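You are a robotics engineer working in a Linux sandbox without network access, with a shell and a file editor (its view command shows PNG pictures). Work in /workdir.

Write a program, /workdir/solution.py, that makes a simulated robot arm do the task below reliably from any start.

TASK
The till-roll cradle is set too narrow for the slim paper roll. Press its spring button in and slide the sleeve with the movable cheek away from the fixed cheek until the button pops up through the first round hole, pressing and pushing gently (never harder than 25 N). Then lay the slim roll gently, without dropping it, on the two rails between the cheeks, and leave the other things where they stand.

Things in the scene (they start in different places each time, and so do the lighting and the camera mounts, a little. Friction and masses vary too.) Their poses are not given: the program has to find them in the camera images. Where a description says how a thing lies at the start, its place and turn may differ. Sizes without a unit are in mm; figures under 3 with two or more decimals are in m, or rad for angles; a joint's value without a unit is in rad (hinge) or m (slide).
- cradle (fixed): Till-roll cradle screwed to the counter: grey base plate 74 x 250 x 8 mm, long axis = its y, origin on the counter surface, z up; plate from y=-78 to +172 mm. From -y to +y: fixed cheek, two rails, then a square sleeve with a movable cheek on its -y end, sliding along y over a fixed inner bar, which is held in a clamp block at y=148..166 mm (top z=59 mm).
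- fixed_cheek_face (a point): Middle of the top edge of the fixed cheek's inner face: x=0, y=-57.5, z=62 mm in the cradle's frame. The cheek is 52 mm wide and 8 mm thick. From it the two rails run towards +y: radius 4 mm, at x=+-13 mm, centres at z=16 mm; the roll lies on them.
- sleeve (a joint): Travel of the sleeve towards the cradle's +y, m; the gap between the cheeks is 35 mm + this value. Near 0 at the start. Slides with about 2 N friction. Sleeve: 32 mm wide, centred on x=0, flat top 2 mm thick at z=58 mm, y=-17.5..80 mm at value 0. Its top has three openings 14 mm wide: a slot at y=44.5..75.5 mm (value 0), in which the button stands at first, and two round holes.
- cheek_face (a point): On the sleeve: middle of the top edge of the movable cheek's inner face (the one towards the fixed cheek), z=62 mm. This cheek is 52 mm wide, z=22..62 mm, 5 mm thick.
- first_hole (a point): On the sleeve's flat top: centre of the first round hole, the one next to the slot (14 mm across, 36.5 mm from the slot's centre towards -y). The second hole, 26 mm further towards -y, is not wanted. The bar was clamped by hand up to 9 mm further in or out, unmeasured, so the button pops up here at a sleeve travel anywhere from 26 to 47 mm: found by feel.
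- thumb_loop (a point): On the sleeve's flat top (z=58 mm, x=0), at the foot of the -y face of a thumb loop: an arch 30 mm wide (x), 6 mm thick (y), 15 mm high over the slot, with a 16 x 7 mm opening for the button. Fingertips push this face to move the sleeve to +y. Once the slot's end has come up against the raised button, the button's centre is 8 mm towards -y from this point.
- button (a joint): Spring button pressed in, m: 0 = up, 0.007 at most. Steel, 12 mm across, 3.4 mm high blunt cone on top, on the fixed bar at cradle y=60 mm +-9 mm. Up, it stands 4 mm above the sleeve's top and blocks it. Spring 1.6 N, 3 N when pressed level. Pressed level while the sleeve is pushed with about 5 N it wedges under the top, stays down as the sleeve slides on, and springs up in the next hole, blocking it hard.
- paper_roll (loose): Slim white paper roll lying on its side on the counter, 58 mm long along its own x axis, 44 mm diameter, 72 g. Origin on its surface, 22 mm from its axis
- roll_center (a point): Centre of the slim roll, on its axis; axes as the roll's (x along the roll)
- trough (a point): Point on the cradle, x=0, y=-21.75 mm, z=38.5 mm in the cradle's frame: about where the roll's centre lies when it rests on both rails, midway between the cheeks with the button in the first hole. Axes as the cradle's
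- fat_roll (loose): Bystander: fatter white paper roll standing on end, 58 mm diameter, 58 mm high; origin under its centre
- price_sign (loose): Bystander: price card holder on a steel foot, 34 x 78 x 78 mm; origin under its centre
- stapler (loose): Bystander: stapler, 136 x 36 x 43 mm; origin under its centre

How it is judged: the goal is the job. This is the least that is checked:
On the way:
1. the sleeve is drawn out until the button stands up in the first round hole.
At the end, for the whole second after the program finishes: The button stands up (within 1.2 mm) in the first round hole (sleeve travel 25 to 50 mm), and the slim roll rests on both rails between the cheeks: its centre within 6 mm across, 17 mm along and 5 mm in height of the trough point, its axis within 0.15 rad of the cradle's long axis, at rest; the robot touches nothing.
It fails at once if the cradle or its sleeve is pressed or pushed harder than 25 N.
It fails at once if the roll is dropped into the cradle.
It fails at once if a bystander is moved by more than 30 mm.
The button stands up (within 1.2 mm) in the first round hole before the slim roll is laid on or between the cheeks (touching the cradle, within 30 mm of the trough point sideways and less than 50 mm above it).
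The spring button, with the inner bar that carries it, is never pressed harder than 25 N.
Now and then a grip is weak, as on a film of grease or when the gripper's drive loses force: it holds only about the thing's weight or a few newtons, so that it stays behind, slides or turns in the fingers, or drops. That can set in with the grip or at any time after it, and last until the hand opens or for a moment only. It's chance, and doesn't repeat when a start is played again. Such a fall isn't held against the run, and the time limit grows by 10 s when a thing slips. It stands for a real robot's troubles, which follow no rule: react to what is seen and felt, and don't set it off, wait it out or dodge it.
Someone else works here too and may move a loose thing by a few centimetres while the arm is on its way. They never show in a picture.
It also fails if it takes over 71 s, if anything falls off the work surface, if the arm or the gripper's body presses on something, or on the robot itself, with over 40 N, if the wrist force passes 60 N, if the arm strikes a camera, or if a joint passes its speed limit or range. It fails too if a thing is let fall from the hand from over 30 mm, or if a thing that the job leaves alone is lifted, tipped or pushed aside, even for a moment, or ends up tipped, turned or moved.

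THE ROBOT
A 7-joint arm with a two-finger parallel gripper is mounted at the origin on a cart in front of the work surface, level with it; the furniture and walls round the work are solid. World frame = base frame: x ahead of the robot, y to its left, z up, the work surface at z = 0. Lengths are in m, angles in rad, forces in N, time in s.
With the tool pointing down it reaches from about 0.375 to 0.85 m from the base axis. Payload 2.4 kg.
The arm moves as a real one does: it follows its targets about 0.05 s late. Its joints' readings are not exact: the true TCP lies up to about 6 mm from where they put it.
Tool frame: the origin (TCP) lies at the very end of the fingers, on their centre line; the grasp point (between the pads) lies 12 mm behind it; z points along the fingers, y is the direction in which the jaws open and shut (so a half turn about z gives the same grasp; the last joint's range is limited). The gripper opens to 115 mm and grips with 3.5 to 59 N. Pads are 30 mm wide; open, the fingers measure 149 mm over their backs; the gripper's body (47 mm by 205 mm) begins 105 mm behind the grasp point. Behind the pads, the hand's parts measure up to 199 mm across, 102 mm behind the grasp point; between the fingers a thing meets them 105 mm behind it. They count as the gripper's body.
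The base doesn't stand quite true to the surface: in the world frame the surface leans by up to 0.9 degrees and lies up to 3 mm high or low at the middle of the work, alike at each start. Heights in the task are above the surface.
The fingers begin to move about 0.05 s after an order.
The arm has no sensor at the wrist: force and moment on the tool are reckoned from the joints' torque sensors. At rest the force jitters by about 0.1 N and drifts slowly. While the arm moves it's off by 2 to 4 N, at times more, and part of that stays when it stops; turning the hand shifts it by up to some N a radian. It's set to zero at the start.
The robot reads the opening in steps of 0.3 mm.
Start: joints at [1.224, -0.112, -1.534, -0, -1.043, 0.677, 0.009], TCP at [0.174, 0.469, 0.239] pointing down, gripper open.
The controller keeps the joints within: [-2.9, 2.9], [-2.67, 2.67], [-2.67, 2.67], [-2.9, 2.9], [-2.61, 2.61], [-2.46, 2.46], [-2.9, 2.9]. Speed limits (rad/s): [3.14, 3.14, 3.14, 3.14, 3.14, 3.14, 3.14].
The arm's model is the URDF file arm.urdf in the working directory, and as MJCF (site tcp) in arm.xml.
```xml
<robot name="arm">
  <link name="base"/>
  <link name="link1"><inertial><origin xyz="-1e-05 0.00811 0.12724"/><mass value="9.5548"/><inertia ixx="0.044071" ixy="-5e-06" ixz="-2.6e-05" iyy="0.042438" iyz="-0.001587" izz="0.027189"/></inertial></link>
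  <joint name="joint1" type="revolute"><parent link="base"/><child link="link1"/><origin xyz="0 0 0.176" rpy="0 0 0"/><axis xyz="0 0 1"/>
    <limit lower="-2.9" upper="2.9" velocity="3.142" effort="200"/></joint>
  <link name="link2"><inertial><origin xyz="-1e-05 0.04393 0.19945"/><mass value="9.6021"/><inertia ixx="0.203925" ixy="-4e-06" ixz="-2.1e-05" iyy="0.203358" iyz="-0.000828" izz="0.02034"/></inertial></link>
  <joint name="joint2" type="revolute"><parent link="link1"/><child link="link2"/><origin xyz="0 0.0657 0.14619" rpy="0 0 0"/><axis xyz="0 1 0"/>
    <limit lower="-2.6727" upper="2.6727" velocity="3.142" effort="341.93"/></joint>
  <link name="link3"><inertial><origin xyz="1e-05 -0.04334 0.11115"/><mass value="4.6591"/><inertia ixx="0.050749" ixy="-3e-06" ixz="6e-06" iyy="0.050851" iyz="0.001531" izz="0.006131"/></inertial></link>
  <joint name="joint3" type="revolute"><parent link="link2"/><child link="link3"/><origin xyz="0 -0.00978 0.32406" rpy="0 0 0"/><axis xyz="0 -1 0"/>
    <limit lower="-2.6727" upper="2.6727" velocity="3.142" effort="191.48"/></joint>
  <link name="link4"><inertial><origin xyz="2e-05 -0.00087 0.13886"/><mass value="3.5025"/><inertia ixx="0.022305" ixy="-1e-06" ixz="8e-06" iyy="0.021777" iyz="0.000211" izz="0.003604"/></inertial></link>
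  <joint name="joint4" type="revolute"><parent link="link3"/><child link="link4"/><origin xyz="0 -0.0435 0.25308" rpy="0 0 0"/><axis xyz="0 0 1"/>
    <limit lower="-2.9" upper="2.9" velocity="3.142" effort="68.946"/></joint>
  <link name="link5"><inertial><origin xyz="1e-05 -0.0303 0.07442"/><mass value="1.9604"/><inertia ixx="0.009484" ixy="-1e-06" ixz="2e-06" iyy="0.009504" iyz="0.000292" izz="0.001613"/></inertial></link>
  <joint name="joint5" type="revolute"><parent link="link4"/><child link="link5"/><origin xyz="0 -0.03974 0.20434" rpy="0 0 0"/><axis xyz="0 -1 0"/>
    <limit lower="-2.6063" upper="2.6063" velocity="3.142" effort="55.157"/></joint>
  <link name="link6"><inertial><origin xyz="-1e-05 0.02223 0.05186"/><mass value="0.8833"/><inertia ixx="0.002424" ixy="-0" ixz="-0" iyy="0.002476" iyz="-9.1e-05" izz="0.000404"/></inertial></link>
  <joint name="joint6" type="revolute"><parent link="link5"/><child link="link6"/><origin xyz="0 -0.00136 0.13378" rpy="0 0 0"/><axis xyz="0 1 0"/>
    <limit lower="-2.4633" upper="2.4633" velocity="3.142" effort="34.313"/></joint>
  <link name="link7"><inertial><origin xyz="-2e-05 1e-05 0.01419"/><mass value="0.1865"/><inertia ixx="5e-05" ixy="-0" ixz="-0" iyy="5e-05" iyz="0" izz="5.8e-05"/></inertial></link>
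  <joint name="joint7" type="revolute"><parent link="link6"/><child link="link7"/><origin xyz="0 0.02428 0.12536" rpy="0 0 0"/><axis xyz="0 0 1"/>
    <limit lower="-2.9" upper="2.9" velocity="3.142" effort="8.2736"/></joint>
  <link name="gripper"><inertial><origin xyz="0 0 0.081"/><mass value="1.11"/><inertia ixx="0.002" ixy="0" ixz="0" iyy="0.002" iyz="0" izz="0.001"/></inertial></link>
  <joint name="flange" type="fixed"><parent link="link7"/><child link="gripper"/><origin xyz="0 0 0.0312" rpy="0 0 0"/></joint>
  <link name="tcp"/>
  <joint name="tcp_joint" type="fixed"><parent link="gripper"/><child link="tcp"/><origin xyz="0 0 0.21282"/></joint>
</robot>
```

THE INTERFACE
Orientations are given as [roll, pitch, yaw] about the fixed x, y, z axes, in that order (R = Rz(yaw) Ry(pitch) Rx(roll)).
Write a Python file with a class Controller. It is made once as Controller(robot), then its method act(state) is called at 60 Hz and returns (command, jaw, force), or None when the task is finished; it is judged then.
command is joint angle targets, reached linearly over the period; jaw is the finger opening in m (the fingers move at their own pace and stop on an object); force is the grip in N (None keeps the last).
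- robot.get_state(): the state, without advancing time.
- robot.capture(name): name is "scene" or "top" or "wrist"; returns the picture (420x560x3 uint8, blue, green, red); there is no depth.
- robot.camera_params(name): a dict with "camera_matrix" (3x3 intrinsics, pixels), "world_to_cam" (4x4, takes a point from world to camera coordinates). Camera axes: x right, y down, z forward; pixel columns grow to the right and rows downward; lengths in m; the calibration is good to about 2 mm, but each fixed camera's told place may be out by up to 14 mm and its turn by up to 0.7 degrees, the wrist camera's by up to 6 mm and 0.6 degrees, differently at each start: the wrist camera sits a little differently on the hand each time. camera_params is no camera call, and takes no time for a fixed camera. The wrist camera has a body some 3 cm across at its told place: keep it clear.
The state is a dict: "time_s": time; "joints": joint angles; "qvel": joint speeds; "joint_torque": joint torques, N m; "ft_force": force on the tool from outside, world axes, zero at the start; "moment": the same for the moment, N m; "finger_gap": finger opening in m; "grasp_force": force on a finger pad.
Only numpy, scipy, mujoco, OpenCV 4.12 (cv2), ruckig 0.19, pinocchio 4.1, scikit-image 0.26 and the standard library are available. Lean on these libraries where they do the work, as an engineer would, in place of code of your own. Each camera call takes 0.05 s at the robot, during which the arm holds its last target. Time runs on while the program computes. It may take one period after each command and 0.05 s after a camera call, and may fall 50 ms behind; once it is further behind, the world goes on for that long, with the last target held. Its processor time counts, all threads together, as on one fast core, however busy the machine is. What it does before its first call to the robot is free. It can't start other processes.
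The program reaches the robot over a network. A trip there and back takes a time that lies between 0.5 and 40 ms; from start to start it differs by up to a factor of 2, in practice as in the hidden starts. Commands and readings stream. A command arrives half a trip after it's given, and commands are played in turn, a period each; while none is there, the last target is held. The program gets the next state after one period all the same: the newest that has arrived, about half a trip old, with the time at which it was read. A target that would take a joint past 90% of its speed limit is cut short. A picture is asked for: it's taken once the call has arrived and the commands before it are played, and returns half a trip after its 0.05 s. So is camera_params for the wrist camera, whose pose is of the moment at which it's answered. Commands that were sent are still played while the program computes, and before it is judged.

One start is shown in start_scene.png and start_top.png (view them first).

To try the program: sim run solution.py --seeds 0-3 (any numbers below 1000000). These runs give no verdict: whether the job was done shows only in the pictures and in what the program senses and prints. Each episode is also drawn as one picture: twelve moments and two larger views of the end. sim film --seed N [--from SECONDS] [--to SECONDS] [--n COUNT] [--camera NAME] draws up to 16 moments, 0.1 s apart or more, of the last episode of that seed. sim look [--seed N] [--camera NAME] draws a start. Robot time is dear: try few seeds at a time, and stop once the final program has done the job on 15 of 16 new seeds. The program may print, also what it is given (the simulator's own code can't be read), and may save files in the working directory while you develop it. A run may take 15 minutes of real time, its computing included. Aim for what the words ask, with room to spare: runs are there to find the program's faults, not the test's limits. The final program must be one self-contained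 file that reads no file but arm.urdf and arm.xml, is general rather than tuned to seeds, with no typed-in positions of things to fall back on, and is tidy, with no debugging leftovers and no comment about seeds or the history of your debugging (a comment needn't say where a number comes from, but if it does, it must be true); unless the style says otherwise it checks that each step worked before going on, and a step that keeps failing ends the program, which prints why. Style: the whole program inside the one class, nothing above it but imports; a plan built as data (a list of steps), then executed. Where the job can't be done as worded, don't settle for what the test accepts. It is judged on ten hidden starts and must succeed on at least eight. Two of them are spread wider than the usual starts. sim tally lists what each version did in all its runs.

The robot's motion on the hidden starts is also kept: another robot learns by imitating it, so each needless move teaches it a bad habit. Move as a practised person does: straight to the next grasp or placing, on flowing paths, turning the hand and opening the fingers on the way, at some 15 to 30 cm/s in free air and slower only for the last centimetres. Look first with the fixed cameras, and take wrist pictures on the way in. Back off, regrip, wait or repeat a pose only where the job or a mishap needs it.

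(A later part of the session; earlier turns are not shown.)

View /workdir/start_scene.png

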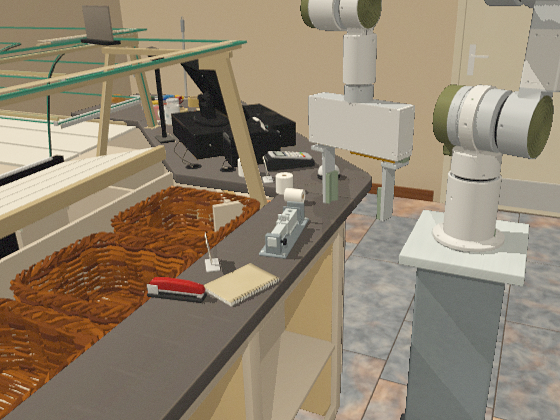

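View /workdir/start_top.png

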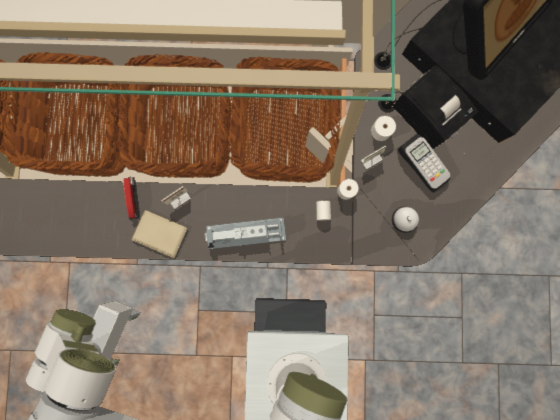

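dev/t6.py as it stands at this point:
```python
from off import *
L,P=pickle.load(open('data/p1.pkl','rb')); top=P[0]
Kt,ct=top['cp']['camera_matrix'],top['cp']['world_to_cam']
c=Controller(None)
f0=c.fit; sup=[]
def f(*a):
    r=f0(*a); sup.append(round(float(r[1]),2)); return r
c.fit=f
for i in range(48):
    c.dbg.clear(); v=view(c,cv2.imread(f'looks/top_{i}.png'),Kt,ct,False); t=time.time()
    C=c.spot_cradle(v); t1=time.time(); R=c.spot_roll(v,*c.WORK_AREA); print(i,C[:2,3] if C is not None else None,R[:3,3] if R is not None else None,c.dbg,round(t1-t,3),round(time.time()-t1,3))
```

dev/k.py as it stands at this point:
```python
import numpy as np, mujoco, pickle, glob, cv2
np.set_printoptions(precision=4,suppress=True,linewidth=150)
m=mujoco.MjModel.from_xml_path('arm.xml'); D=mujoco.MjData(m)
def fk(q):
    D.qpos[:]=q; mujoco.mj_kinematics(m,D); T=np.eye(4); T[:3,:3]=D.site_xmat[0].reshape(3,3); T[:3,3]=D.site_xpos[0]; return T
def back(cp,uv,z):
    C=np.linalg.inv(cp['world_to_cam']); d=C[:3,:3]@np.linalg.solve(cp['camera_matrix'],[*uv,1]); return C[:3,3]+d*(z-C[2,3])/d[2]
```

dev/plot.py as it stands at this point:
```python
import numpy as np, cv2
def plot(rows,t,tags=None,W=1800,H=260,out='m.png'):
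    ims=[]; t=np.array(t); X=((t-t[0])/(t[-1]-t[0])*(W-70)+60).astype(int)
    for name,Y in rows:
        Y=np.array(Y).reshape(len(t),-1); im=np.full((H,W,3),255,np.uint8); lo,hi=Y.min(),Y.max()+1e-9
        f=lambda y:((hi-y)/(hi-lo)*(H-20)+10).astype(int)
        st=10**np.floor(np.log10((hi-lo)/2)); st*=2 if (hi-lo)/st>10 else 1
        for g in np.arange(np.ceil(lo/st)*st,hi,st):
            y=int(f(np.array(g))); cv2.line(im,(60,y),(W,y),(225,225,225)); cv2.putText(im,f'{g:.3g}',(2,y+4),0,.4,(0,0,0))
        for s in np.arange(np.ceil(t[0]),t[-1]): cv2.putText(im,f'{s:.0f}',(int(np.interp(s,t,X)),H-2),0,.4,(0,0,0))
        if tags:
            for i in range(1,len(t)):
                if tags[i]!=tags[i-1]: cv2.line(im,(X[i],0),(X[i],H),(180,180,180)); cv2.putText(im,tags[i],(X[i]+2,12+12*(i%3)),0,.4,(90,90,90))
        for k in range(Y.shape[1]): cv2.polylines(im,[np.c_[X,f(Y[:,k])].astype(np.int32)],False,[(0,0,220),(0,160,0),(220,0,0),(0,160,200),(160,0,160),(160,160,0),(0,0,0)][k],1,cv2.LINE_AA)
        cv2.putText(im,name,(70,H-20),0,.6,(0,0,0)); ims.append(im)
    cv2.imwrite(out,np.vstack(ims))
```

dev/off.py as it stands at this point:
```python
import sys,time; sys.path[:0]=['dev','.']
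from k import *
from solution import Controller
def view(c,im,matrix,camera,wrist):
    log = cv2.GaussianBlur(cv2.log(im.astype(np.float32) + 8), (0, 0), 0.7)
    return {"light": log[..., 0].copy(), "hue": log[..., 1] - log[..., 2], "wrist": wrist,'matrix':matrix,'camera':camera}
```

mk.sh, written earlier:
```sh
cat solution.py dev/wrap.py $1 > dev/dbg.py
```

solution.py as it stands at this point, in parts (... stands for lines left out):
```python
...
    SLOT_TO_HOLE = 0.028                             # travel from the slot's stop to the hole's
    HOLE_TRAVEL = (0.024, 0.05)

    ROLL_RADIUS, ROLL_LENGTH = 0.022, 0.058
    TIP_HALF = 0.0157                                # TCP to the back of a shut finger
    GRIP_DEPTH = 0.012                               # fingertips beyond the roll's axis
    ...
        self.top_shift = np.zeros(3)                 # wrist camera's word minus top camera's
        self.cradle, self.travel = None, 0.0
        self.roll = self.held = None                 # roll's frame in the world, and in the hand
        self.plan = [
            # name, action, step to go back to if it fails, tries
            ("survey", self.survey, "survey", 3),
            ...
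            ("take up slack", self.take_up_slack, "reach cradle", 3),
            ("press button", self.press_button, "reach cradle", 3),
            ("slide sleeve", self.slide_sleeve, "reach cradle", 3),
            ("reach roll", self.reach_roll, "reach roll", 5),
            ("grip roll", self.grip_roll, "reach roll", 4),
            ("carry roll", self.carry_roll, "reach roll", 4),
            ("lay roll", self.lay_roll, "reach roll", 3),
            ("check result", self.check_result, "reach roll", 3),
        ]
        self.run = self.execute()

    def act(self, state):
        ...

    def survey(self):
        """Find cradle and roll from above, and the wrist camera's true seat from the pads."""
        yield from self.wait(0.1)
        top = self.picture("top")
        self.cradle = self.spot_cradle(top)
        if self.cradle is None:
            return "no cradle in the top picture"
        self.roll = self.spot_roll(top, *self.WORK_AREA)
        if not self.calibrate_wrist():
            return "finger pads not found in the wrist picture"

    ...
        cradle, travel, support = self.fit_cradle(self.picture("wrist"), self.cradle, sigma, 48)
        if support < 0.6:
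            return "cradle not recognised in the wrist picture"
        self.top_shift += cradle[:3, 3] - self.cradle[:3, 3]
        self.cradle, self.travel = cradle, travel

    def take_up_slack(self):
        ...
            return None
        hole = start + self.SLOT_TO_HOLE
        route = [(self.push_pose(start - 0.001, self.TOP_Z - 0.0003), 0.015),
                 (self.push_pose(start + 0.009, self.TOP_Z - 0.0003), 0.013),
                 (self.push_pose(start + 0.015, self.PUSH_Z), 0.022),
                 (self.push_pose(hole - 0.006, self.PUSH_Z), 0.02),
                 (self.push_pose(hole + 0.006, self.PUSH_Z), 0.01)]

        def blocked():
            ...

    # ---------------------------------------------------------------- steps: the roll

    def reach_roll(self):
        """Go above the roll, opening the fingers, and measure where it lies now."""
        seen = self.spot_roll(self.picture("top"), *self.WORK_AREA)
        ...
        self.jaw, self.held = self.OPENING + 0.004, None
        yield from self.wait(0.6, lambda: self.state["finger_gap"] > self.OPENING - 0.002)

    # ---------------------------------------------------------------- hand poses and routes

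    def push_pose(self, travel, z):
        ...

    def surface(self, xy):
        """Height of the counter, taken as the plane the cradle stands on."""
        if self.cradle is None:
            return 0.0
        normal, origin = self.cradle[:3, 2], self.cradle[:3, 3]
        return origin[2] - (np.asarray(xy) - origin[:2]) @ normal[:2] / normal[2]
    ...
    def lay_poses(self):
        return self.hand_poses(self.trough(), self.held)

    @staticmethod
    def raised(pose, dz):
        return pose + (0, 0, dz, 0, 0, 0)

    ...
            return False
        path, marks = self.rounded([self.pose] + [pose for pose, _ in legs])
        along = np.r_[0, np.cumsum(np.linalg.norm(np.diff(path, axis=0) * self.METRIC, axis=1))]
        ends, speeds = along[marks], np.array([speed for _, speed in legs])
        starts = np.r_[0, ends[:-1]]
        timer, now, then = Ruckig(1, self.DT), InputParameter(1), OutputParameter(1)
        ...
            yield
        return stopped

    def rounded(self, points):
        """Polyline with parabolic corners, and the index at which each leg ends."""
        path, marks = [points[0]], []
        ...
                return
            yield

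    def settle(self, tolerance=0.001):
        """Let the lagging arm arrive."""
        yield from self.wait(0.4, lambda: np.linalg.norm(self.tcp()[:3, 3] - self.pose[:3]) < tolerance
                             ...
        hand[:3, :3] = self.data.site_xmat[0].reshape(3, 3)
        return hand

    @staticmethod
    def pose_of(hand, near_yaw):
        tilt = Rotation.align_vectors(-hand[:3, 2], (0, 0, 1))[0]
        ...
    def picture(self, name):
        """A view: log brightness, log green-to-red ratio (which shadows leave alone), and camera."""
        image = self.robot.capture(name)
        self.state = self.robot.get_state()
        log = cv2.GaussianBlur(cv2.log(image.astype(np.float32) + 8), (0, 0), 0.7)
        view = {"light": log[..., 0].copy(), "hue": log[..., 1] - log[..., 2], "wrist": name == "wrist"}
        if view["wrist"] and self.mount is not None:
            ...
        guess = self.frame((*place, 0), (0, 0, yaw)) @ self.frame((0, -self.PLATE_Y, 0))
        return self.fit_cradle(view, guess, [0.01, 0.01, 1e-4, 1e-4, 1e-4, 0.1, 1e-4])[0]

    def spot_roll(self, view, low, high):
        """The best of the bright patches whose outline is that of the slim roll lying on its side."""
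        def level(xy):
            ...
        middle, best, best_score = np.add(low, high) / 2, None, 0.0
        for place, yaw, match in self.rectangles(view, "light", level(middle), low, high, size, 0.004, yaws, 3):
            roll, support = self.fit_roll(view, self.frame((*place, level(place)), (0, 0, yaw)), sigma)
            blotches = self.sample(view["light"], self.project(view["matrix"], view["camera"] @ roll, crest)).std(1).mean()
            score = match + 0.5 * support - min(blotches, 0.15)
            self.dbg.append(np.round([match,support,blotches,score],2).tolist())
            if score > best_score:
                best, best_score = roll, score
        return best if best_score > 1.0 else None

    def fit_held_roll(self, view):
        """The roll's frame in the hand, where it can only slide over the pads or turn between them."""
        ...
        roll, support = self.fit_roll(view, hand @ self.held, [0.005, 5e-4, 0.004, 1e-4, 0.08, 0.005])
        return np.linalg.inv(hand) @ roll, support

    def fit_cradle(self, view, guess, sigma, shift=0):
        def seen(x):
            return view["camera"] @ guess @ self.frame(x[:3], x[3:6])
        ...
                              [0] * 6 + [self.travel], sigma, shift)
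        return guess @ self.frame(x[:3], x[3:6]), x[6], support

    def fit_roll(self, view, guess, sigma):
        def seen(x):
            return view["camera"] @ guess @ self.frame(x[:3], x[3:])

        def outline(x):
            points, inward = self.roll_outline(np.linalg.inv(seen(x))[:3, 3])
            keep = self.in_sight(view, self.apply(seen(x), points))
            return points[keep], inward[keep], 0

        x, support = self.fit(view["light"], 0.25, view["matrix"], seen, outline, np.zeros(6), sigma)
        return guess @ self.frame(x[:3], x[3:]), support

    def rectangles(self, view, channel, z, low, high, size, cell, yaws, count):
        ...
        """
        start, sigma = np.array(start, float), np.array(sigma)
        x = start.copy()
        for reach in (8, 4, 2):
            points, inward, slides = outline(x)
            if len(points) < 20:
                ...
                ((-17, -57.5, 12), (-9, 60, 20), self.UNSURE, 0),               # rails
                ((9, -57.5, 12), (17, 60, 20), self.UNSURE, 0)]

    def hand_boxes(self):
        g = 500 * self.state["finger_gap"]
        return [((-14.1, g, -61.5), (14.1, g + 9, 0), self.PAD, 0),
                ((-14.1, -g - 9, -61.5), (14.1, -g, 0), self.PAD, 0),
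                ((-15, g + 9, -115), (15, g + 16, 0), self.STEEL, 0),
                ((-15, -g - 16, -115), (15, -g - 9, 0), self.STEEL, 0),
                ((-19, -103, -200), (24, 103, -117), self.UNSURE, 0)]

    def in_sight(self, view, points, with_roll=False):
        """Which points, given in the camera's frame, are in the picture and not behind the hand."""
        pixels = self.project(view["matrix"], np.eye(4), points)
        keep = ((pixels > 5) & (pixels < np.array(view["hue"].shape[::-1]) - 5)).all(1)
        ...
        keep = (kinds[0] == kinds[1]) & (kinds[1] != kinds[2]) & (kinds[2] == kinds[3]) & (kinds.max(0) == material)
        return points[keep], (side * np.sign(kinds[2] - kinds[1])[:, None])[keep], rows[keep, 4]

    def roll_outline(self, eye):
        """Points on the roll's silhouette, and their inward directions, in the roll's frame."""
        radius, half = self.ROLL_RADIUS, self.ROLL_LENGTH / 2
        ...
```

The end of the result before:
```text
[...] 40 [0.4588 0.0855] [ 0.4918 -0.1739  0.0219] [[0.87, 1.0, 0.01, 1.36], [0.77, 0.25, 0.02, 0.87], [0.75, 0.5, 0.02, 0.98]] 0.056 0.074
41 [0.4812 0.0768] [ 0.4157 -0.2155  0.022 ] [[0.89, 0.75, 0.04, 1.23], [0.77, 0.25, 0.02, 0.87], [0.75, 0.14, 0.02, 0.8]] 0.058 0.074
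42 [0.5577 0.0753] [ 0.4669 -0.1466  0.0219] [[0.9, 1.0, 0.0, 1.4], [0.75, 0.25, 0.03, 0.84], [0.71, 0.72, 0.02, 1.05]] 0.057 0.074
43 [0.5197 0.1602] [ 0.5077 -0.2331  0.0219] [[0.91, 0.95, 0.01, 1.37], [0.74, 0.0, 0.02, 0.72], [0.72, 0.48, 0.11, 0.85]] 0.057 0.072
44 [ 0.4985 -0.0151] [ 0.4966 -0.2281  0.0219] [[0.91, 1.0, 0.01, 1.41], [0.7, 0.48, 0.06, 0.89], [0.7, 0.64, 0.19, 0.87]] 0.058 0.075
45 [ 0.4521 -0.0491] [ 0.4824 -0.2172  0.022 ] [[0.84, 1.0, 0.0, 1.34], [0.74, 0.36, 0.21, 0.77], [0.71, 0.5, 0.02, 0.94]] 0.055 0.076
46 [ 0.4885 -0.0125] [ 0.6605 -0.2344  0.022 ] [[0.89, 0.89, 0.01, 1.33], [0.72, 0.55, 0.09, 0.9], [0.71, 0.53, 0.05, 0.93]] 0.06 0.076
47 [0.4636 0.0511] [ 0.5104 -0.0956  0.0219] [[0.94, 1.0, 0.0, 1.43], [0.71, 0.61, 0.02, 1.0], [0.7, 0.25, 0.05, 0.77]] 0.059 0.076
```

```bash
cd /workdir; python3 - <<'E'
s=open('solution.py').read()
s=s.replace('''            blotches = self.sample(view["light"], self.project(view["matrix"], view["camera"] @ roll, crest)).std(1).mean()
            score = match + 0.5 * support - min(blotches, 0.15)
            self.dbg.append(np.round([match,support,blotches,score],2).tolist())
            if score > best_score:
                best, best_score = roll, score
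        return best if best_score > 1.0 else None
''','''            paper = self.sample(view["light"], self.project(view["matrix"], view["camera"] @ roll, crest))
            score = match + 0.5 * (support + np.percentile(paper, 10))
            self.dbg.append(np.round([match,support,np.percentile(paper, 10),score],2).tolist())
            if match > 0.5 and support > 0.6 and score > best_score:
                best, best_score = roll, score
        return best
''')
open('solution.py','w').write(s)
E
python3 dev/t6.py | sed -n '21p;24p;26,27p;42p'
cat > dev/show.py <<'E'
import sys; sys.path.insert(0,'dev')
from k import *; from plot import plot
f=sys.argv[1] if len(sys.argv)>1 and not sys.argv[1].lstrip('-').isdigit() else sorted(glob.glob('data/run_*'))[int(sys.argv[1]) if len(sys.argv)>1 else -1]
R=pickle.load(open(f,'rb')); C=R['cradle']; L=R['log']; print(f)
for n in R['notes']: print(n)
if len(sys.argv)>2: L=[l for l in L if float(sys.argv[2])<l['time_s']<float(sys.argv[3])]
t=np.array([l['time_s'] for l in L]); g=lambda k:np.array([l[k] for l in L])
loc=lambda p:(p[:,:3]-C[:3,3])@C[:3,:3]*1e3
p,x=loc(g('p')),loc(g('x'))
sp=np.r_[0,np.linalg.norm(np.diff(x,axis=0),axis=1)/np.maximum(np.diff(t),1/60)]
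plot([('F',g('ft_force')@C[:3,:3]),('speed',sp),('y',np.clip(np.c_[p[:,1],x[:,1]],-40,100)),('z',np.clip(np.c_[p[:,2],x[:,2]],0,110)),('err',np.clip(p-x,-6,6)),('grasp',np.c_[2*g('grasp_force'),g('finger_gap')*1e2])],t,[l['tag'] for l in L])
ims=[]
for i,P in enumerate(R['pics']):
    F=[f for f in R['fits'] if f[0]==i]
    print(i,P['n'],P['tag'],round(P['st']['time_s'],2)); [print('    ',f[1]*1e3,round(f[2],2)) for f in F if P['n']=='wrist']
    if P['n']!='wrist' or i<2: continue
    im=cv2.resize(P['im'],None,fx=2,fy=2,interpolation=cv2.INTER_CUBIC)
    for f in F:
        if f[2]<.45 and P['tag']=='reach roll': continue
        for a,e,s in zip(*f[3]): cv2.circle(im,tuple(np.round(a*2+.5).astype(int)),1,(0,200,0) if s and np.linalg.norm(a-e)<1.3 else (0,0,255),-1)
    cv2.putText(im,P['tag'],(140,140),0,.7,(0,255,255),2); ims.append(im[100:700,120:1000])
ims=ims[:8]
if len(ims)%2: ims.append(ims[0]*0)
cv2.imwrite('m2.png',np.vstack([np.hstack(ims[i:i+2]) for i in range(0,len(ims),2)]))
E
sh dev/mk.sh; sim run dev/dbg.py --seeds 0; python3 dev/show.py
```

View /workdir/m.png

View /workdir/m2.png

```text
20 [0.4615 0.086 ] [ 0.6018 -0.1994  0.0219] [[0.86, 0.88, 5.24, 3.91], [0.79, 0.92, 5.12, 3.82], [0.78, 0.56, 5.19, 3.65]] 0.083 0.104
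23 [0.4935 0.187 ] [ 0.5884 -0.2119  0.022 ] [[0.84, 1.0, 5.3, 3.99], [0.76, 0.33, 3.53, 2.69], [0.75, 0.81, 4.73, 3.52]] 0.084 0.105
25 [0.5354 0.0302] [ 0.5109 -0.1699  0.022 ] [[0.9, 1.0, 5.3, 4.05], [0.77, 0.67, 4.93, 3.57], [0.77, 0.56, 4.73, 3.42]] 0.085 0.104
26 [0.5315 0.0398] [ 0.4604 -0.167   0.022 ] [[0.89, 0.73, 5.42, 3.97], [0.84, 0.72, 4.91, 3.66], [0.71, 0.47, 4.92, 3.4]] 0.086 0.107
41 [0.4812 0.0768] [ 0.4157 -0.2155  0.022 ] [[0.89, 0.75, 5.36, 3.95], [0.77, 0.25, 5.03, 3.41], [0.75, 0.14, 5.05, 3.35]] 0.06 0.075
seed 0: ran (21.44 s, 0.28 s of it while the program computed)
  peaks (forces smoothed over 0.04 s; joint_speed as a share of its limit): {'wrist_N': 12.79, 'joint_speed': 0.19}
  printed:
    11.5 s, reach roll: the roll is not under the hand
    Done: sleeve at 30.4 mm, roll on the rails.
    data/run_1799218309612217175.pkl
seed 0 drawn, picture: /workdir/pics/film_4_0.png
1 run
data/run_1799218309612217175.pkl
('survey', 0.4, 0.0, array([ -80.8,  -17.4, -190.8]))
('reach cradle', 2.9, np.float64(-0.8), array([ -80.8,  -17.4, -190.8]))
('take up slack', 4.72, np.float64(2.5), array([ -80.8,  -17.4, -190.8]))
('press button', 5.68, np.float64(2.5), array([ -80.8,  -17.4, -194.2]))
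('slide sleeve', 8.28, np.float64(30.4), array([ -80.8,  -17.4, -194.2]))
('reach roll', 11.53, np.float64(30.4), array([ -80.8,  -17.4, -194.2]))
('reach roll', 12.3, np.float64(30.4), array([ -80.8,  -17.4, -194.2]))
('grip roll', 13.97, np.float64(30.4), array([ -80.8,  -17.4, -194.2]))
('carry roll', 16.55, np.float64(30.4), array([ -80.8,  -17.4, -194.2]))
('lay roll', 19.23, np.float64(30.4), array([ -80.8,  -17.4, -194.2]))
('check result', 20.12, np.float64(30.4), array([ -80.8,  -17.4, -194.2]))
0 top survey 0.18
1 wrist survey 0.4
     [-1.5516 -3.0032  3.3481  0.6162  1.7715  3.7632] 0.9
2 wrist reach cradle 2.9
     [-13.2917  -1.7069  -7.3067  -0.9051  -0.7172  10.2723  -0.7879] 0.87
3 top reach roll 8.38
4 wrist reach roll 11.53
     [  -5.0082    2.4438    0.0837    0.        0.     -200.0135] 0.59
     [ -5.4658  -1.8541  -0.0686   0.       0.     -19.1487] 0.09
     [-2.4672 -1.5781  0.0039 -0.      0.      6.3365] 0.39
5 top reach roll 11.62
6 wrist reach roll 12.3
     [  -9.1927    2.6282    0.6244    0.        0.0001 -198.7803] 1.0
     [-2.1427  1.2488  0.0177 -0.      0.      6.4063] 0.38
     [0. 0. 0. 0. 0. 0.] 0.0
7 wrist carry roll 16.55
     [-1.0705  0.0659 -1.8096 -0.     -3.8218  0.0437] 0.58
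     [ 0.0585  0.184   0.008  -0.0223 -0.0147  0.2003 30.406 ] 0.9
8 wrist check result 20.12
```

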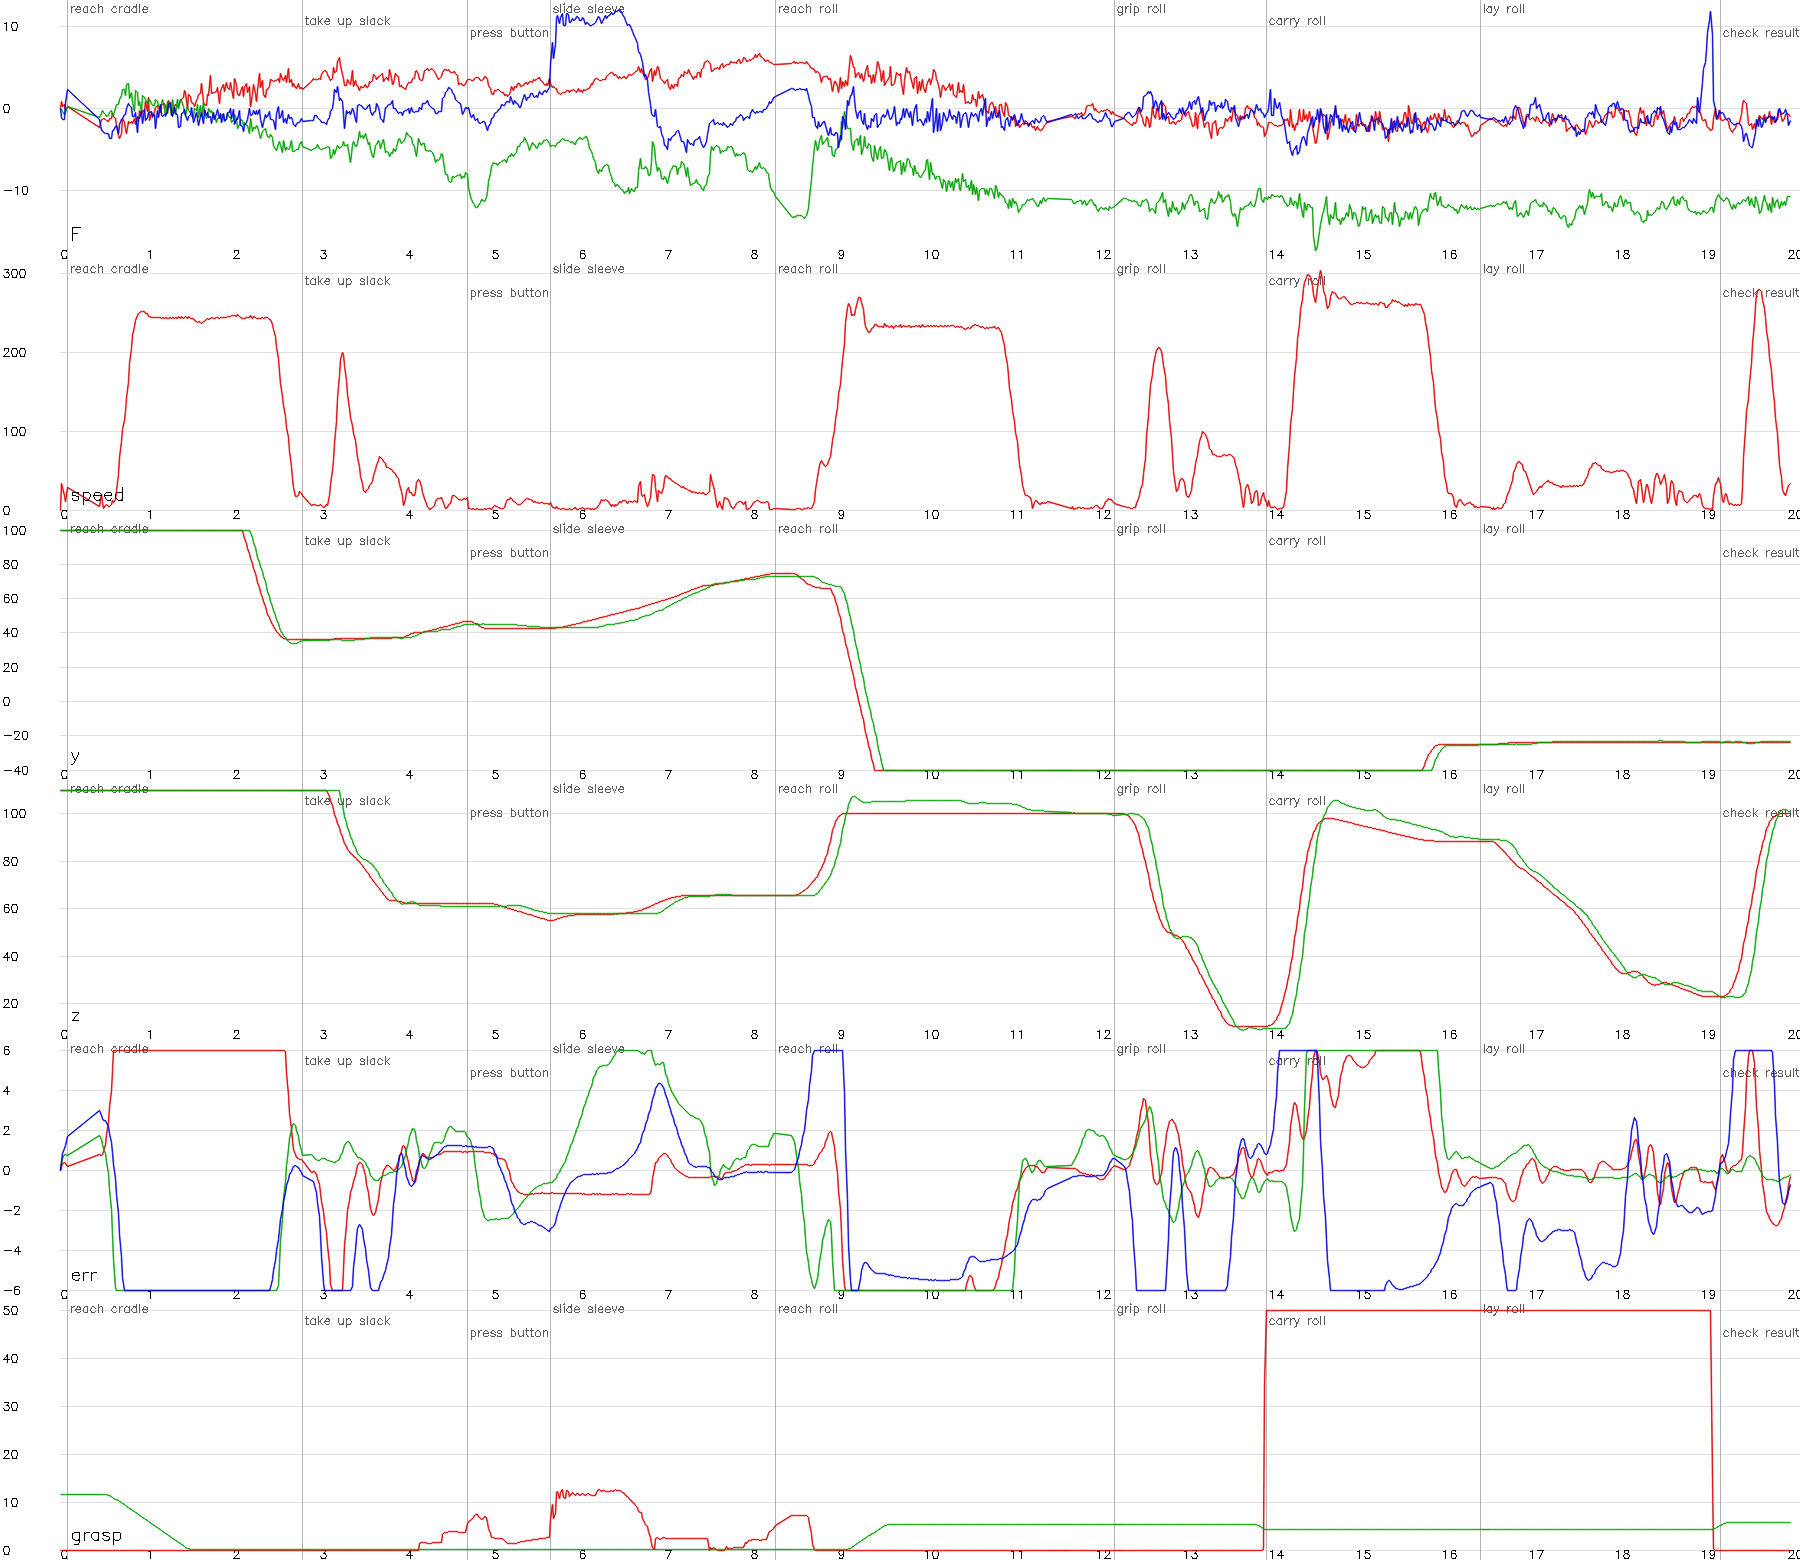

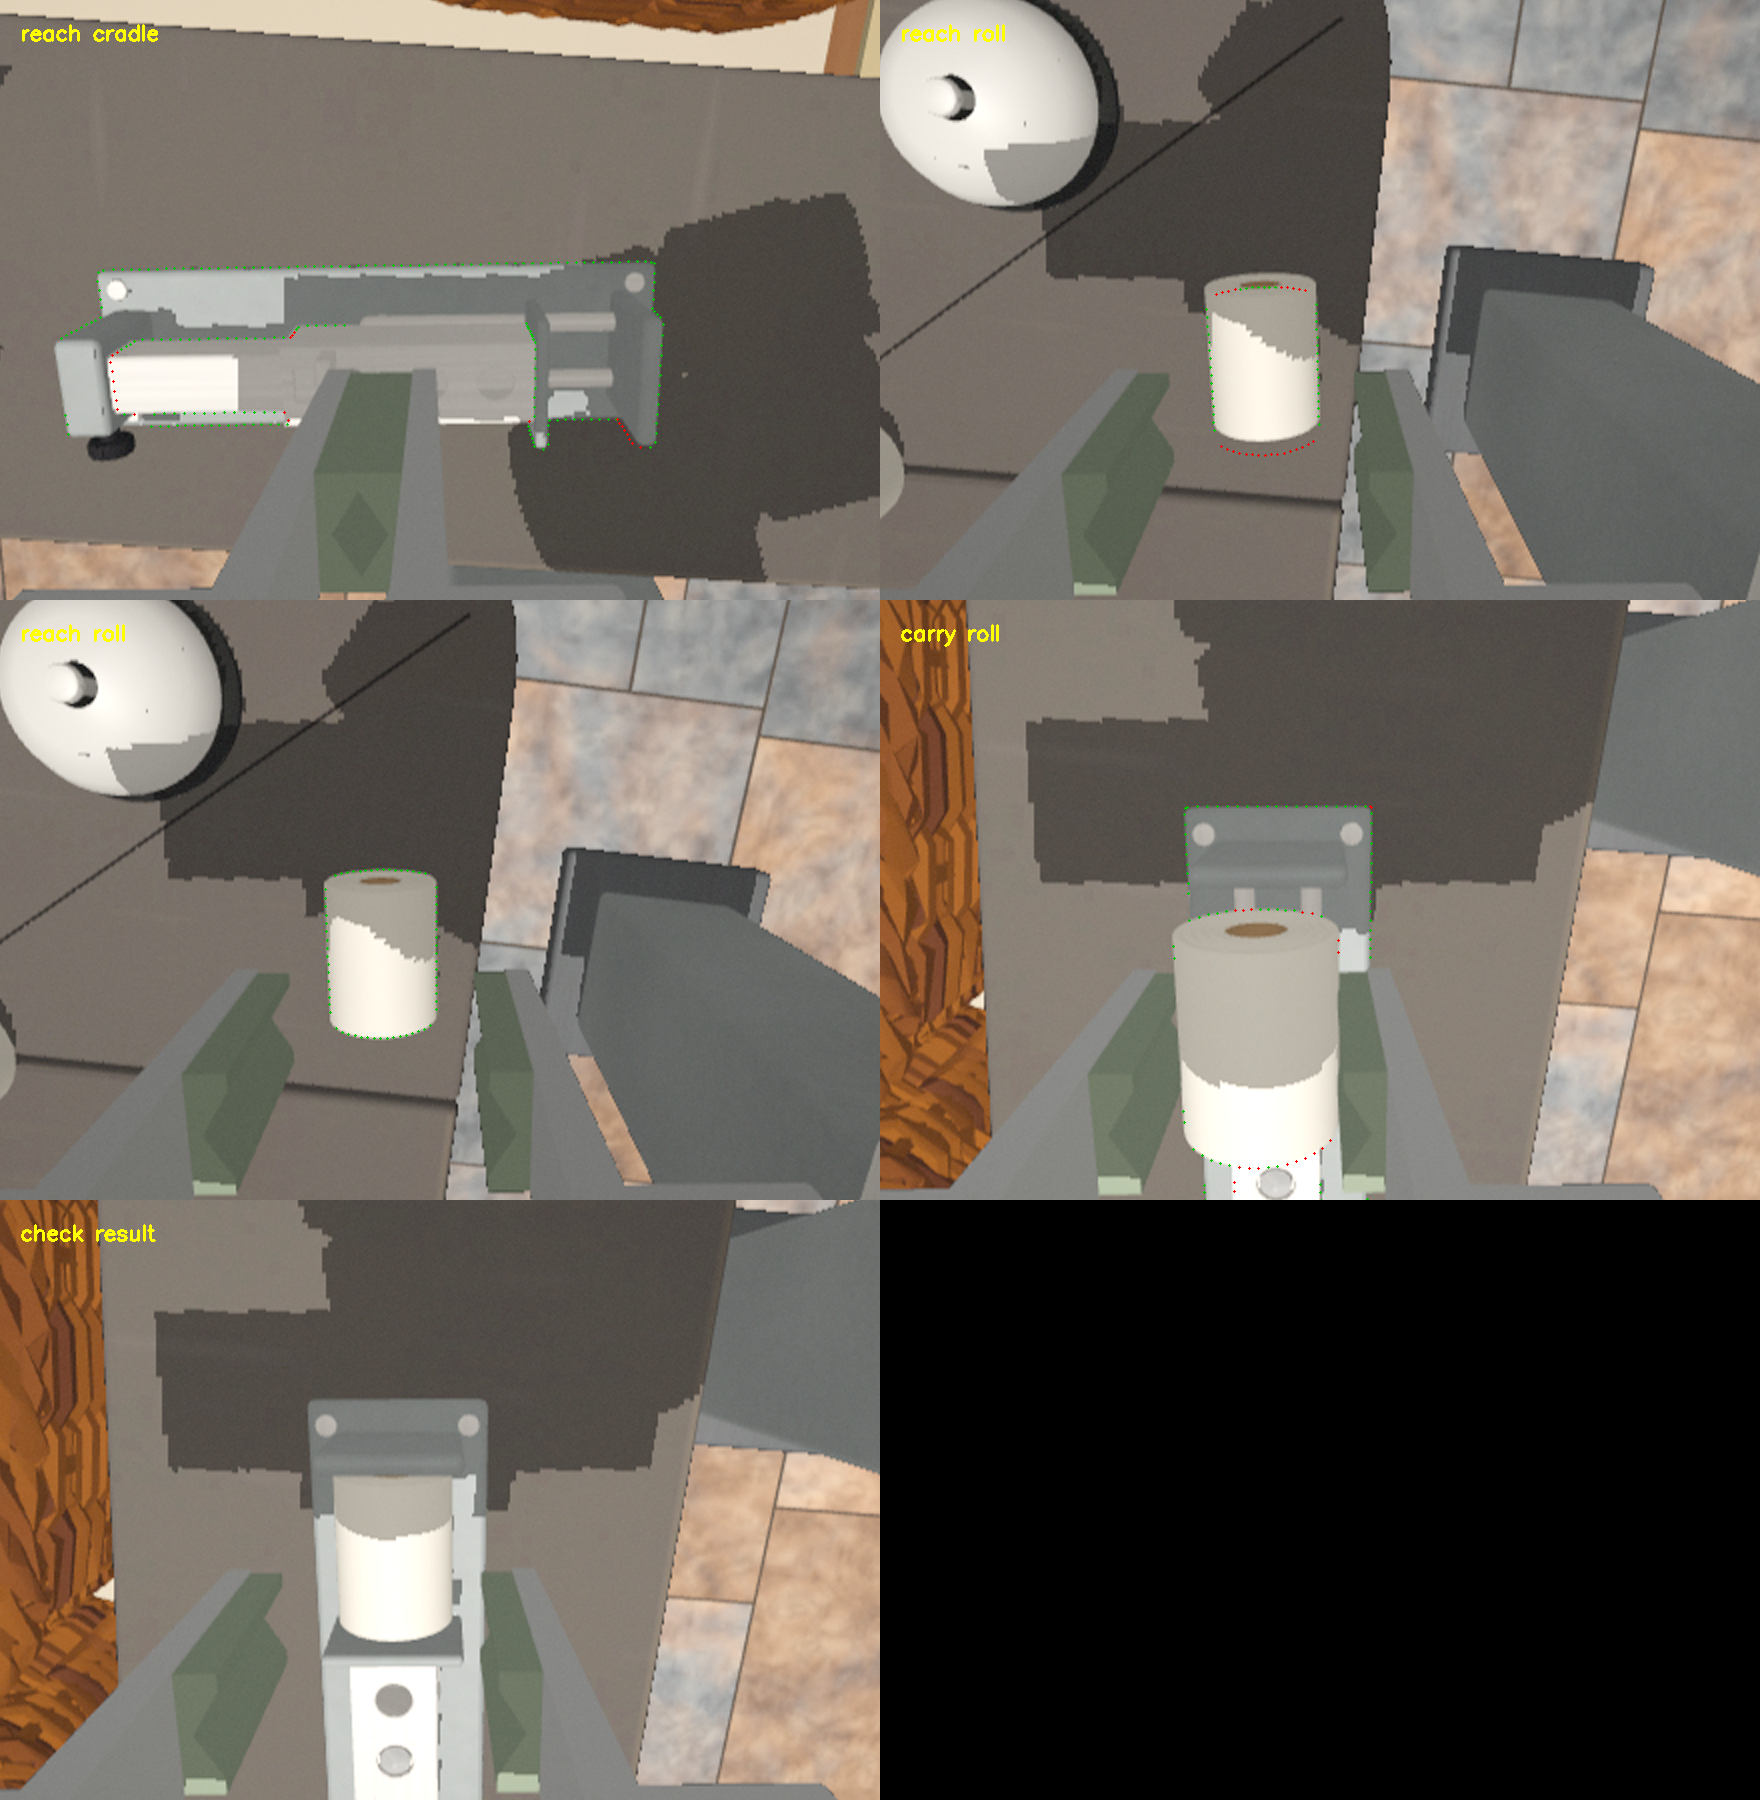

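```bash
cd /workdir; python3 - <<'E'
s=open('solution.py').read()
def cut(a,b,new):
    global s
    i=s.index(a); j=s.index(b,i); s=s[:i]+new+s[j:]
def rep(a,b):
    global s
    assert s.count(a)==1,(a,s.count(a)); s=s.replace(a,b)
rep("    dbg = []\n","")
rep("ROLL_RADIUS, ROLL_LENGTH = 0.022, 0.058","ROLL_RADIUS, ROLL_LENGTH, CORE_RADIUS = 0.022, 0.058, 0.0082")
cut('        self.plan = [','        self.run =','''        self.looked_in_vain = []                     # places where the wrist camera saw no roll
        self.plan = [
            # name, action, step to go back to if it fails, tries
            ("survey", self.survey, "survey", 3),
            ("reach cradle", self.reach_cradle, "reach cradle", 3),
            ("take up slack", self.take_up_slack, "reach cradle", 3),
            ("press button", self.press_button, "reach cradle", 3),
            ("slide sleeve", self.slide_sleeve, "reach cradle", 3),
            ("find roll", self.find_roll, "find roll", 2),
            ("reach roll", self.reach_roll, "find roll", 4),
            ("grip roll", self.grip_roll, "find roll", 4),
            ("carry roll", self.carry_roll, "find roll", 4),
            ("lay roll", self.lay_roll, "carry roll", 3),
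            ("check result", self.check_result, "find roll", 3),
        ]
''')
rep('''        yield from self.wait(0.1)
        top = self.picture("top")''','''        yield
        top = self.picture("top")''')
rep('''        self.roll = self.spot_roll(top, *self.WORK_AREA)
        if not''','''        self.roll = self.spot_roll(top, *self.WORK_AREA)
        if not''')
rep("start + 0.009, self.TOP_Z - 0.0003","start + 0.012, self.TOP_Z - 0.0003")
rep('''                 (self.push_pose(start + 0.015, self.PUSH_Z), 0.022),
                 (self.push_pose(hole - 0.006, self.PUSH_Z), 0.02),
''','''                 (self.push_pose(start + 0.019, self.PUSH_Z), 0.022),
''')
cut('    def reach_roll','    # ---------------------------------------------------------------- hand poses','''    def find_roll(self):
        """See whether the roll has been moved; search for it if a mishap has left its place unknown."""
        if self.roll is None:
            self.jaw, self.held = self.OPENING, None
            yield from self.follow(self.way_out())
            yield from self.wait(0.3)
            view = self.picture("wrist")
            self.roll = self.roll_on_rails(view)
            if self.roll is None:
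                self.roll = self.spot_roll(view, self.pose[:2] - 0.11, self.pose[:2] + 0.11)
            if self.roll is not None:
                return None
        seen = self.spot_roll(self.picture("top"), *self.WORK_AREA, strict=True)
        if seen is not None:
            self.roll = seen
        elif self.roll is None:
            aside = self.push_pose(0.09, self.CLEAR_Z + 0.03)
            yield from self.follow(self.crossing([], [aside]))
            yield from self.settle()
            self.roll = self.spot_roll(self.picture("top"), *self.WORK_AREA)
            if self.roll is None:
                return "the slim roll is nowhere to be seen"
        else:
            self.roll[:3, 3] += self.top_shift

    def reach_roll(self):
        """Go above the roll, opening the fingers, and measure where it lies now."""
        def open_when_clear():
            if self.height() > 0.082:
                self.jaw = self.OPENING

        if self.in_place(self.roll):
            return None
        for _ in range(3):
            route = self.crossing(self.way_out(), self.grip_poses(self.roll, self.CLEAR_Z))
            yield from self.follow(route, open_when_clear)
            yield from self.settle()
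            expected = self.roll[:2, 3]
            self.roll = self.spot_roll(self.picture("wrist"), expected - 0.09, expected + 0.09)
            if self.roll is None:
                self.looked_in_vain.append(expected)
                return "the roll is not under the hand"
            if np.linalg.norm(self.roll[:2, 3] - expected) < 0.025:
                return None
        return "the roll keeps moving"

    def grip_roll(self):
        """Come down round the roll and grip it across its middle."""
        if self.in_place(self.roll):
            return None
        grip = self.nearest(self.grip_poses(self.roll))
        self.roll = None
        route = [(self.raised(grip, 0.065), 0.18), (self.raised(grip, 0.045), 0.12), (grip, 0.075)]
        if (yield from self.follow(route, lambda: self.touch() > 1.0)):
            return "a finger met something on the way down"
        yield from self.wait(0.3, lambda: self.tcp()[2, 3] < grip[2] + 0.004)
        self.jaw = 0.0
        yield from self.wait(0.8, lambda: self.state["grasp_force"] > 0.8 * self.GRIP)
        if not self.holding() or self.state["grasp_force"] < 0.5 * self.GRIP:
            yield from self.let_go()
            return "no firm grip"
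        self.held = self.frame((0, 0, -self.GRIP_DEPTH))

    def carry_roll(self):
        """Bring the roll above the gap, and measure both it and the cheeks in one picture."""
        if self.held is None:
            return None
        hovers = [self.raised(pose, 0.062) for pose in self.lay_poses()]
        over_gap = np.linalg.norm(self.pose[:2] - hovers[0][:2]) < 0.02
        route = [(self.nearest(hovers), 0.1)] if over_gap else self.crossing(self.way_out(), hovers)
        if not (yield from self.follow(route, lambda: not self.holding())):
            yield from self.settle()
            view = self.picture("wrist")
        if not self.holding():
            return "the roll slipped out"
        hand = self.tcp()
        roll, support = self.fit_roll(view, hand @ self.held, [0.005, 5e-4, 0.005, 1e-4, 0.08, 0.005])
        if support > 0.45:
            self.held = np.linalg.inv(hand) @ roll
        sigma = [0.002, 0.002, 0.0005, 0.002, 0.002, 0.003, 0.001]
        cradle, travel, support = self.fit_cradle(view, self.cradle, sigma)
        if support > 0.6:
            self.cradle, self.travel = cradle, travel

    def lay_roll(self):
        """Lower the roll, slowly past the cheeks' tops and onto the rails, and let go of it there."""
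        if self.held is None:
            return None
        rest = self.nearest(self.lay_poses())
        heights_and_speeds = (0.051, 0.05), (0.041, 0.024), (0.016, 0.06), (0.005, 0.026), (-0.003, 0.011)
        lifts = [self.state["ft_force"][2]] * 5

        def short():
            return self.tcp()[2, 3] - rest[2]

        def borne():
            lifts.append(self.state["ft_force"][2])
            return np.mean(lifts[-3:]) - np.median(lifts) > (3.5 if short() < 0.003 else 6.5)

        yield from self.follow([(self.raised(rest, dz), speed) for dz, speed in heights_and_speeds],
                               lambda: borne() or not self.holding())
        if self.holding() and short() > 0.016:
            return "the roll caught on a cheek"
        self.command(self.raised(self.pose, max(0.0, self.tcp()[2, 3] - self.pose[2] - 0.001)))
        yield from self.let_go()

    def check_result(self):
        """Withdraw, and see that the roll lies on the rails."""
        yield from self.follow(self.way_out())
        yield from self.settle()
        self.roll = self.roll_on_rails(self.picture("wrist"))
        if self.roll is None:
            return "the roll is not lying on the rails"

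    def let_go(self):
        self.jaw, self.held = self.OPENING, None
        yield from self.wait(0.6, lambda: self.state["finger_gap"] > self.OPENING - 0.004)

''')
rep('''    @staticmethod
    def raised''','''    def in_place(self, roll):
        inside = np.linalg.inv(self.trough()) @ roll
        return (np.abs(inside[:3, 3]) < (0.014, 0.005, 0.005)).all() and abs(inside[0, 0]) > np.cos(0.12)

    def nearest(self, poses):
        return min(poses, key=lambda pose: abs(pose[3] - self.pose[3]))

    @staticmethod
    def raised''')
cut('        ends, speeds = along','    def rounded','''        acceleration, jerk = 0.9, 7.0
        ends, speeds = along[marks], np.array([speed for _, speed in legs])
        lengths = np.diff(ends, prepend=0)
        reachable = np.minimum(speeds, 0.9 * np.minimum(np.cbrt(lengths ** 2 * jerk), np.sqrt(lengths * acceleration)))
        end_speeds = np.minimum(reachable, np.r_[reachable[1:], 0])
        timer, now, then = Ruckig(1, self.DT), InputParameter(1), OutputParameter(1)
        now.current_position, now.max_acceleration, now.max_jerk = [0.0], [acceleration], [jerk]

        def advance():
            result = timer.update(now, then)
            then.pass_to_input(now)
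            self.command(np.array([np.interp(then.new_position[0], along, entry) for entry in path.T]))
            return result == Result.Working

        for end, speed, end_speed in zip(ends, speeds, end_speeds):
            now.target_position, now.target_velocity, now.max_velocity = [end], [end_speed], [speed]
            moving = now.current_position[0] < end
            while moving:
                if until is not None and until():
                    now.control_interface, now.target_velocity = ControlInterface.Velocity, [0.0]
                    now.max_acceleration, now.max_jerk = [1.5], [30.0]
                    while now.current_velocity[0] > 0.08 and advance():
                        yield
                    return True
                moving = advance()
                yield
        return False

''')
cut('    def settle','    def touch','''    def settle(self):
        """Let the lagging arm come to rest for a picture."""
        yield from self.wait(0.08)
        yield from self.wait(0.3, lambda: np.abs(self.state["qvel"]).max() < 0.04)

''')
rep("        self.state = self.robot.get_state()\n","        self.state = self.robot.get_state()\n")
cut('    def spot_roll','    def fit_cradle','''    def spot_roll(self, view, low, high, strict=False):
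        """The whitest patch whose outline is that of the slim roll lying on the counter.

        A strict search takes no doubtful match, for when the arm may be hiding the roll.
        """
        shift = np.zeros(3) if view["wrist"] else self.top_shift

        def level(xy):
            return self.surface(xy) + self.ROLL_RADIUS - shift[2]

        size, yaws = (self.ROLL_LENGTH, 2 * self.ROLL_RADIUS), np.arange(12) * np.pi / 12
        crest = np.stack(np.meshgrid(np.linspace(-0.022, 0.022, 15), [-0.008, 0, 0.008], [0.021]), -1)[:, :, 0]
        middle, best, best_score = np.add(low, high) / 2, None, 0.0
        for place, yaw, match in self.rectangles(view, "light", level(middle), low, high, size, 0.004, yaws, 3):
            roll, support = self.fit_roll(view, self.frame((*place, level(place)), (0, 0, yaw)),
                                          [0.015, 0.015, 0.002, 1e-4, 1e-4, 0.3], 16 * view["wrist"])
            paper = self.sample(view["light"], self.project(view["matrix"], view["camera"] @ roll, crest))
            roll[:3, 3] += shift
            score = match + 0.5 * (support + np.percentile(paper, 10))
            score -= 0.2 * sum(np.linalg.norm(roll[:2, 3] - xy) < 0.02 for xy in self.looked_in_vain)
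            doubtful = match < 0.81 or paper.std(1).mean() > 0.1
            if support > 0.65 and score > best_score and not (strict and doubtful):
                best, best_score = roll, score
            if view["wrist"] and support > 0.9:
                return roll
        return best

    def roll_on_rails(self, view):
        roll, support = self.fit_roll(view, self.trough(), [0.005, 0.001, 0.002, 1e-4, 0.02, 0.02])
        return roll if support > 0.45 and self.in_place(roll) else None

''')
rep("def fit_roll(self, view, guess, sigma):","def fit_roll(self, view, guess, sigma, shift=0):")
rep("np.zeros(6), sigma)\n        return guess @ self.frame(x[:3], x[3:]), support","np.zeros(6), sigma, shift)\n        return guess @ self.frame(x[:3], x[3:]), support")
rep("points, inward = self.roll_outline(np.linalg.inv(seen(x))[:3, 3])","points, inward = self.roll_outline(np.linalg.inv(seen(x))[:3, 3], view[\"wrist\"])")
rep("for reach in (8, 4, 2):","for reach in (8, 6, 4, 2):")
cut('    def hand_boxes','    def in_sight','''    def hand_boxes(self):
        """Pads, finger plates and gripper body in the tool frame, in mm."""
        g, tip = 500 * self.state["finger_gap"], -3.3    # the fingers touch a little beyond their visible ends
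        return [((-14.1, g, tip - 61.5), (14.1, g + 9, tip), self.PAD, 0),
                ((-14.1, -g - 9, tip - 61.5), (14.1, -g, tip), self.PAD, 0),
                ((-15, g + 9, -118), (15, g + 16, tip), self.STEEL, 0),
                ((-15, -g - 16, -118), (15, -g - 9, tip), self.STEEL, 0),
                ((-19, -103, -200), (24, 103, -120), self.UNSURE, 0)]

''')
i=s.index('    def roll_outline')
s=s[:i]+'''    def roll_outline(self, eye, with_core):
        """Points on the roll's silhouette and round its dark core, with directions towards the paper."""
        radius, half = self.ROLL_RADIUS, self.ROLL_LENGTH / 2
        axis = np.array([1.0, 0, 0])

        def radial(angles):
            return np.c_[0 * angles, np.cos(angles), np.sin(angles)]

        facing, spread = np.arctan2(eye[2], eye[1]), np.arccos(radius / np.hypot(*eye[1:]))
        run = np.linspace(0.003 - half, half - 0.003, 16)[:, None] * axis
        parts = [(run + radius * side, axis + 0 * run, -run - radius * side)
                 for side in radial(facing + np.array([-spread, spread]))]
        for end in (-1, 1):
            face_shows = end * eye[0] - half
            rim = radial(facing + np.pi * (face_shows > 0) + np.arcsin(np.linspace(-0.85, 0.85, 16)))
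            parts.append((end * half * axis + radius * rim, np.cross(axis, rim), -end * half * axis - radius * rim))
            if with_core and face_shows > 0.2 * np.linalg.norm(eye):
                ring = radial(np.arange(16) * np.pi / 8)
                parts.append((end * half * axis + self.CORE_RADIUS * ring, np.cross(axis, ring), ring))
        points, along, paper = map(np.vstack, zip(*parts))
        side = np.cross(along, points - eye)
        side *= np.sign((side * paper).sum(1, keepdims=True))
        return points, side / np.linalg.norm(side, axis=1, keepdims=True)
'''
# the roll's place is always kept in the wrist camera's terms
rep('''        else:
            self.roll[:3, 3] += self.top_shift
''','')
rep('''        self.top_shift += cradle[:3, 3] - self.cradle[:3, 3]
''','''        shift = cradle[:3, 3] - self.cradle[:3, 3]
        self.top_shift += shift
        if self.roll is not None:
            self.roll[:3, 3] += shift
''')
rep('''        if self.cradle is None:
            return 0.0
''','')
open('solution.py','w').write(s)
E
cat > dev/t7.py <<'E'
from off import *
c=Controller(None); f0=c.fit; sup=[]
def f(*a):
    r=f0(*a); sup.append((np.round(r[0]*1e3,1).tolist(),round(float(r[1]),2))); return r
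c.fit=f
def load(P):
    c.state=P['st']
    for k in ('mount','cradle','held','roll','top_shift'): setattr(c,k,P[k])
    c.travel=float(P['travel']); sup.clear()
    return view(c,P['im'],P['matrix'],P['camera'],P['n']=='wrist')
if __name__=='__main__':
  for fn in sorted(glob.glob('data/run_*')):
    R=pickle.load(open(fn,'rb'))
    for P in R['pics']:
        v=load(P); t=time.time()
        if P['tag']=='reach roll' and v['wrist']:
            e=c.tcp()[:2,3]; r=c.spot_roll(v,e-.09,e+.09); print('spot',r is not None and r[:3,3],sup,time.time()-t)
            c.roll_on_rails(v); print(sup[-1])
        if P['tag']=='carry roll': c.fit_roll(v,c.tcp()@c.held,[0.005, 5e-4, 0.005, 1e-4, 0.08, 0.005]); print('held',sup,time.time()-t)
        if P['tag']=='check result': print('rails',c.roll_on_rails(v) is not None,sup,time.time()-t)
E
python3 dev/t7.py
```

```text
spot [ 0.4076 -0.2432  0.0189] [([-11.2, 3.1, 0.6, 0.0, 0.0, -146.8], 1.0)] 0.019574403762817383
([0.0, 0.0, 0.0, 0.0, 0.0, 0.0], 0.0)
spot [ 0.4076 -0.2433  0.019 ] [([-8.8, 2.0, 0.7, 0.0, 0.0, -146.3], 1.0)] 0.01846933364868164
([0.0, 0.0, 0.0, 0.0, 0.0, 0.0], 0.0)
held [([-1.2, 0.1, -1.9, -0.0, 3.7, -0.1], 0.69)] 0.004253864288330078
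rails False [([0.4, -0.3, 0.1, -0.0, -0.3, -0.3], 0.25)] 0.003921985626220703
```

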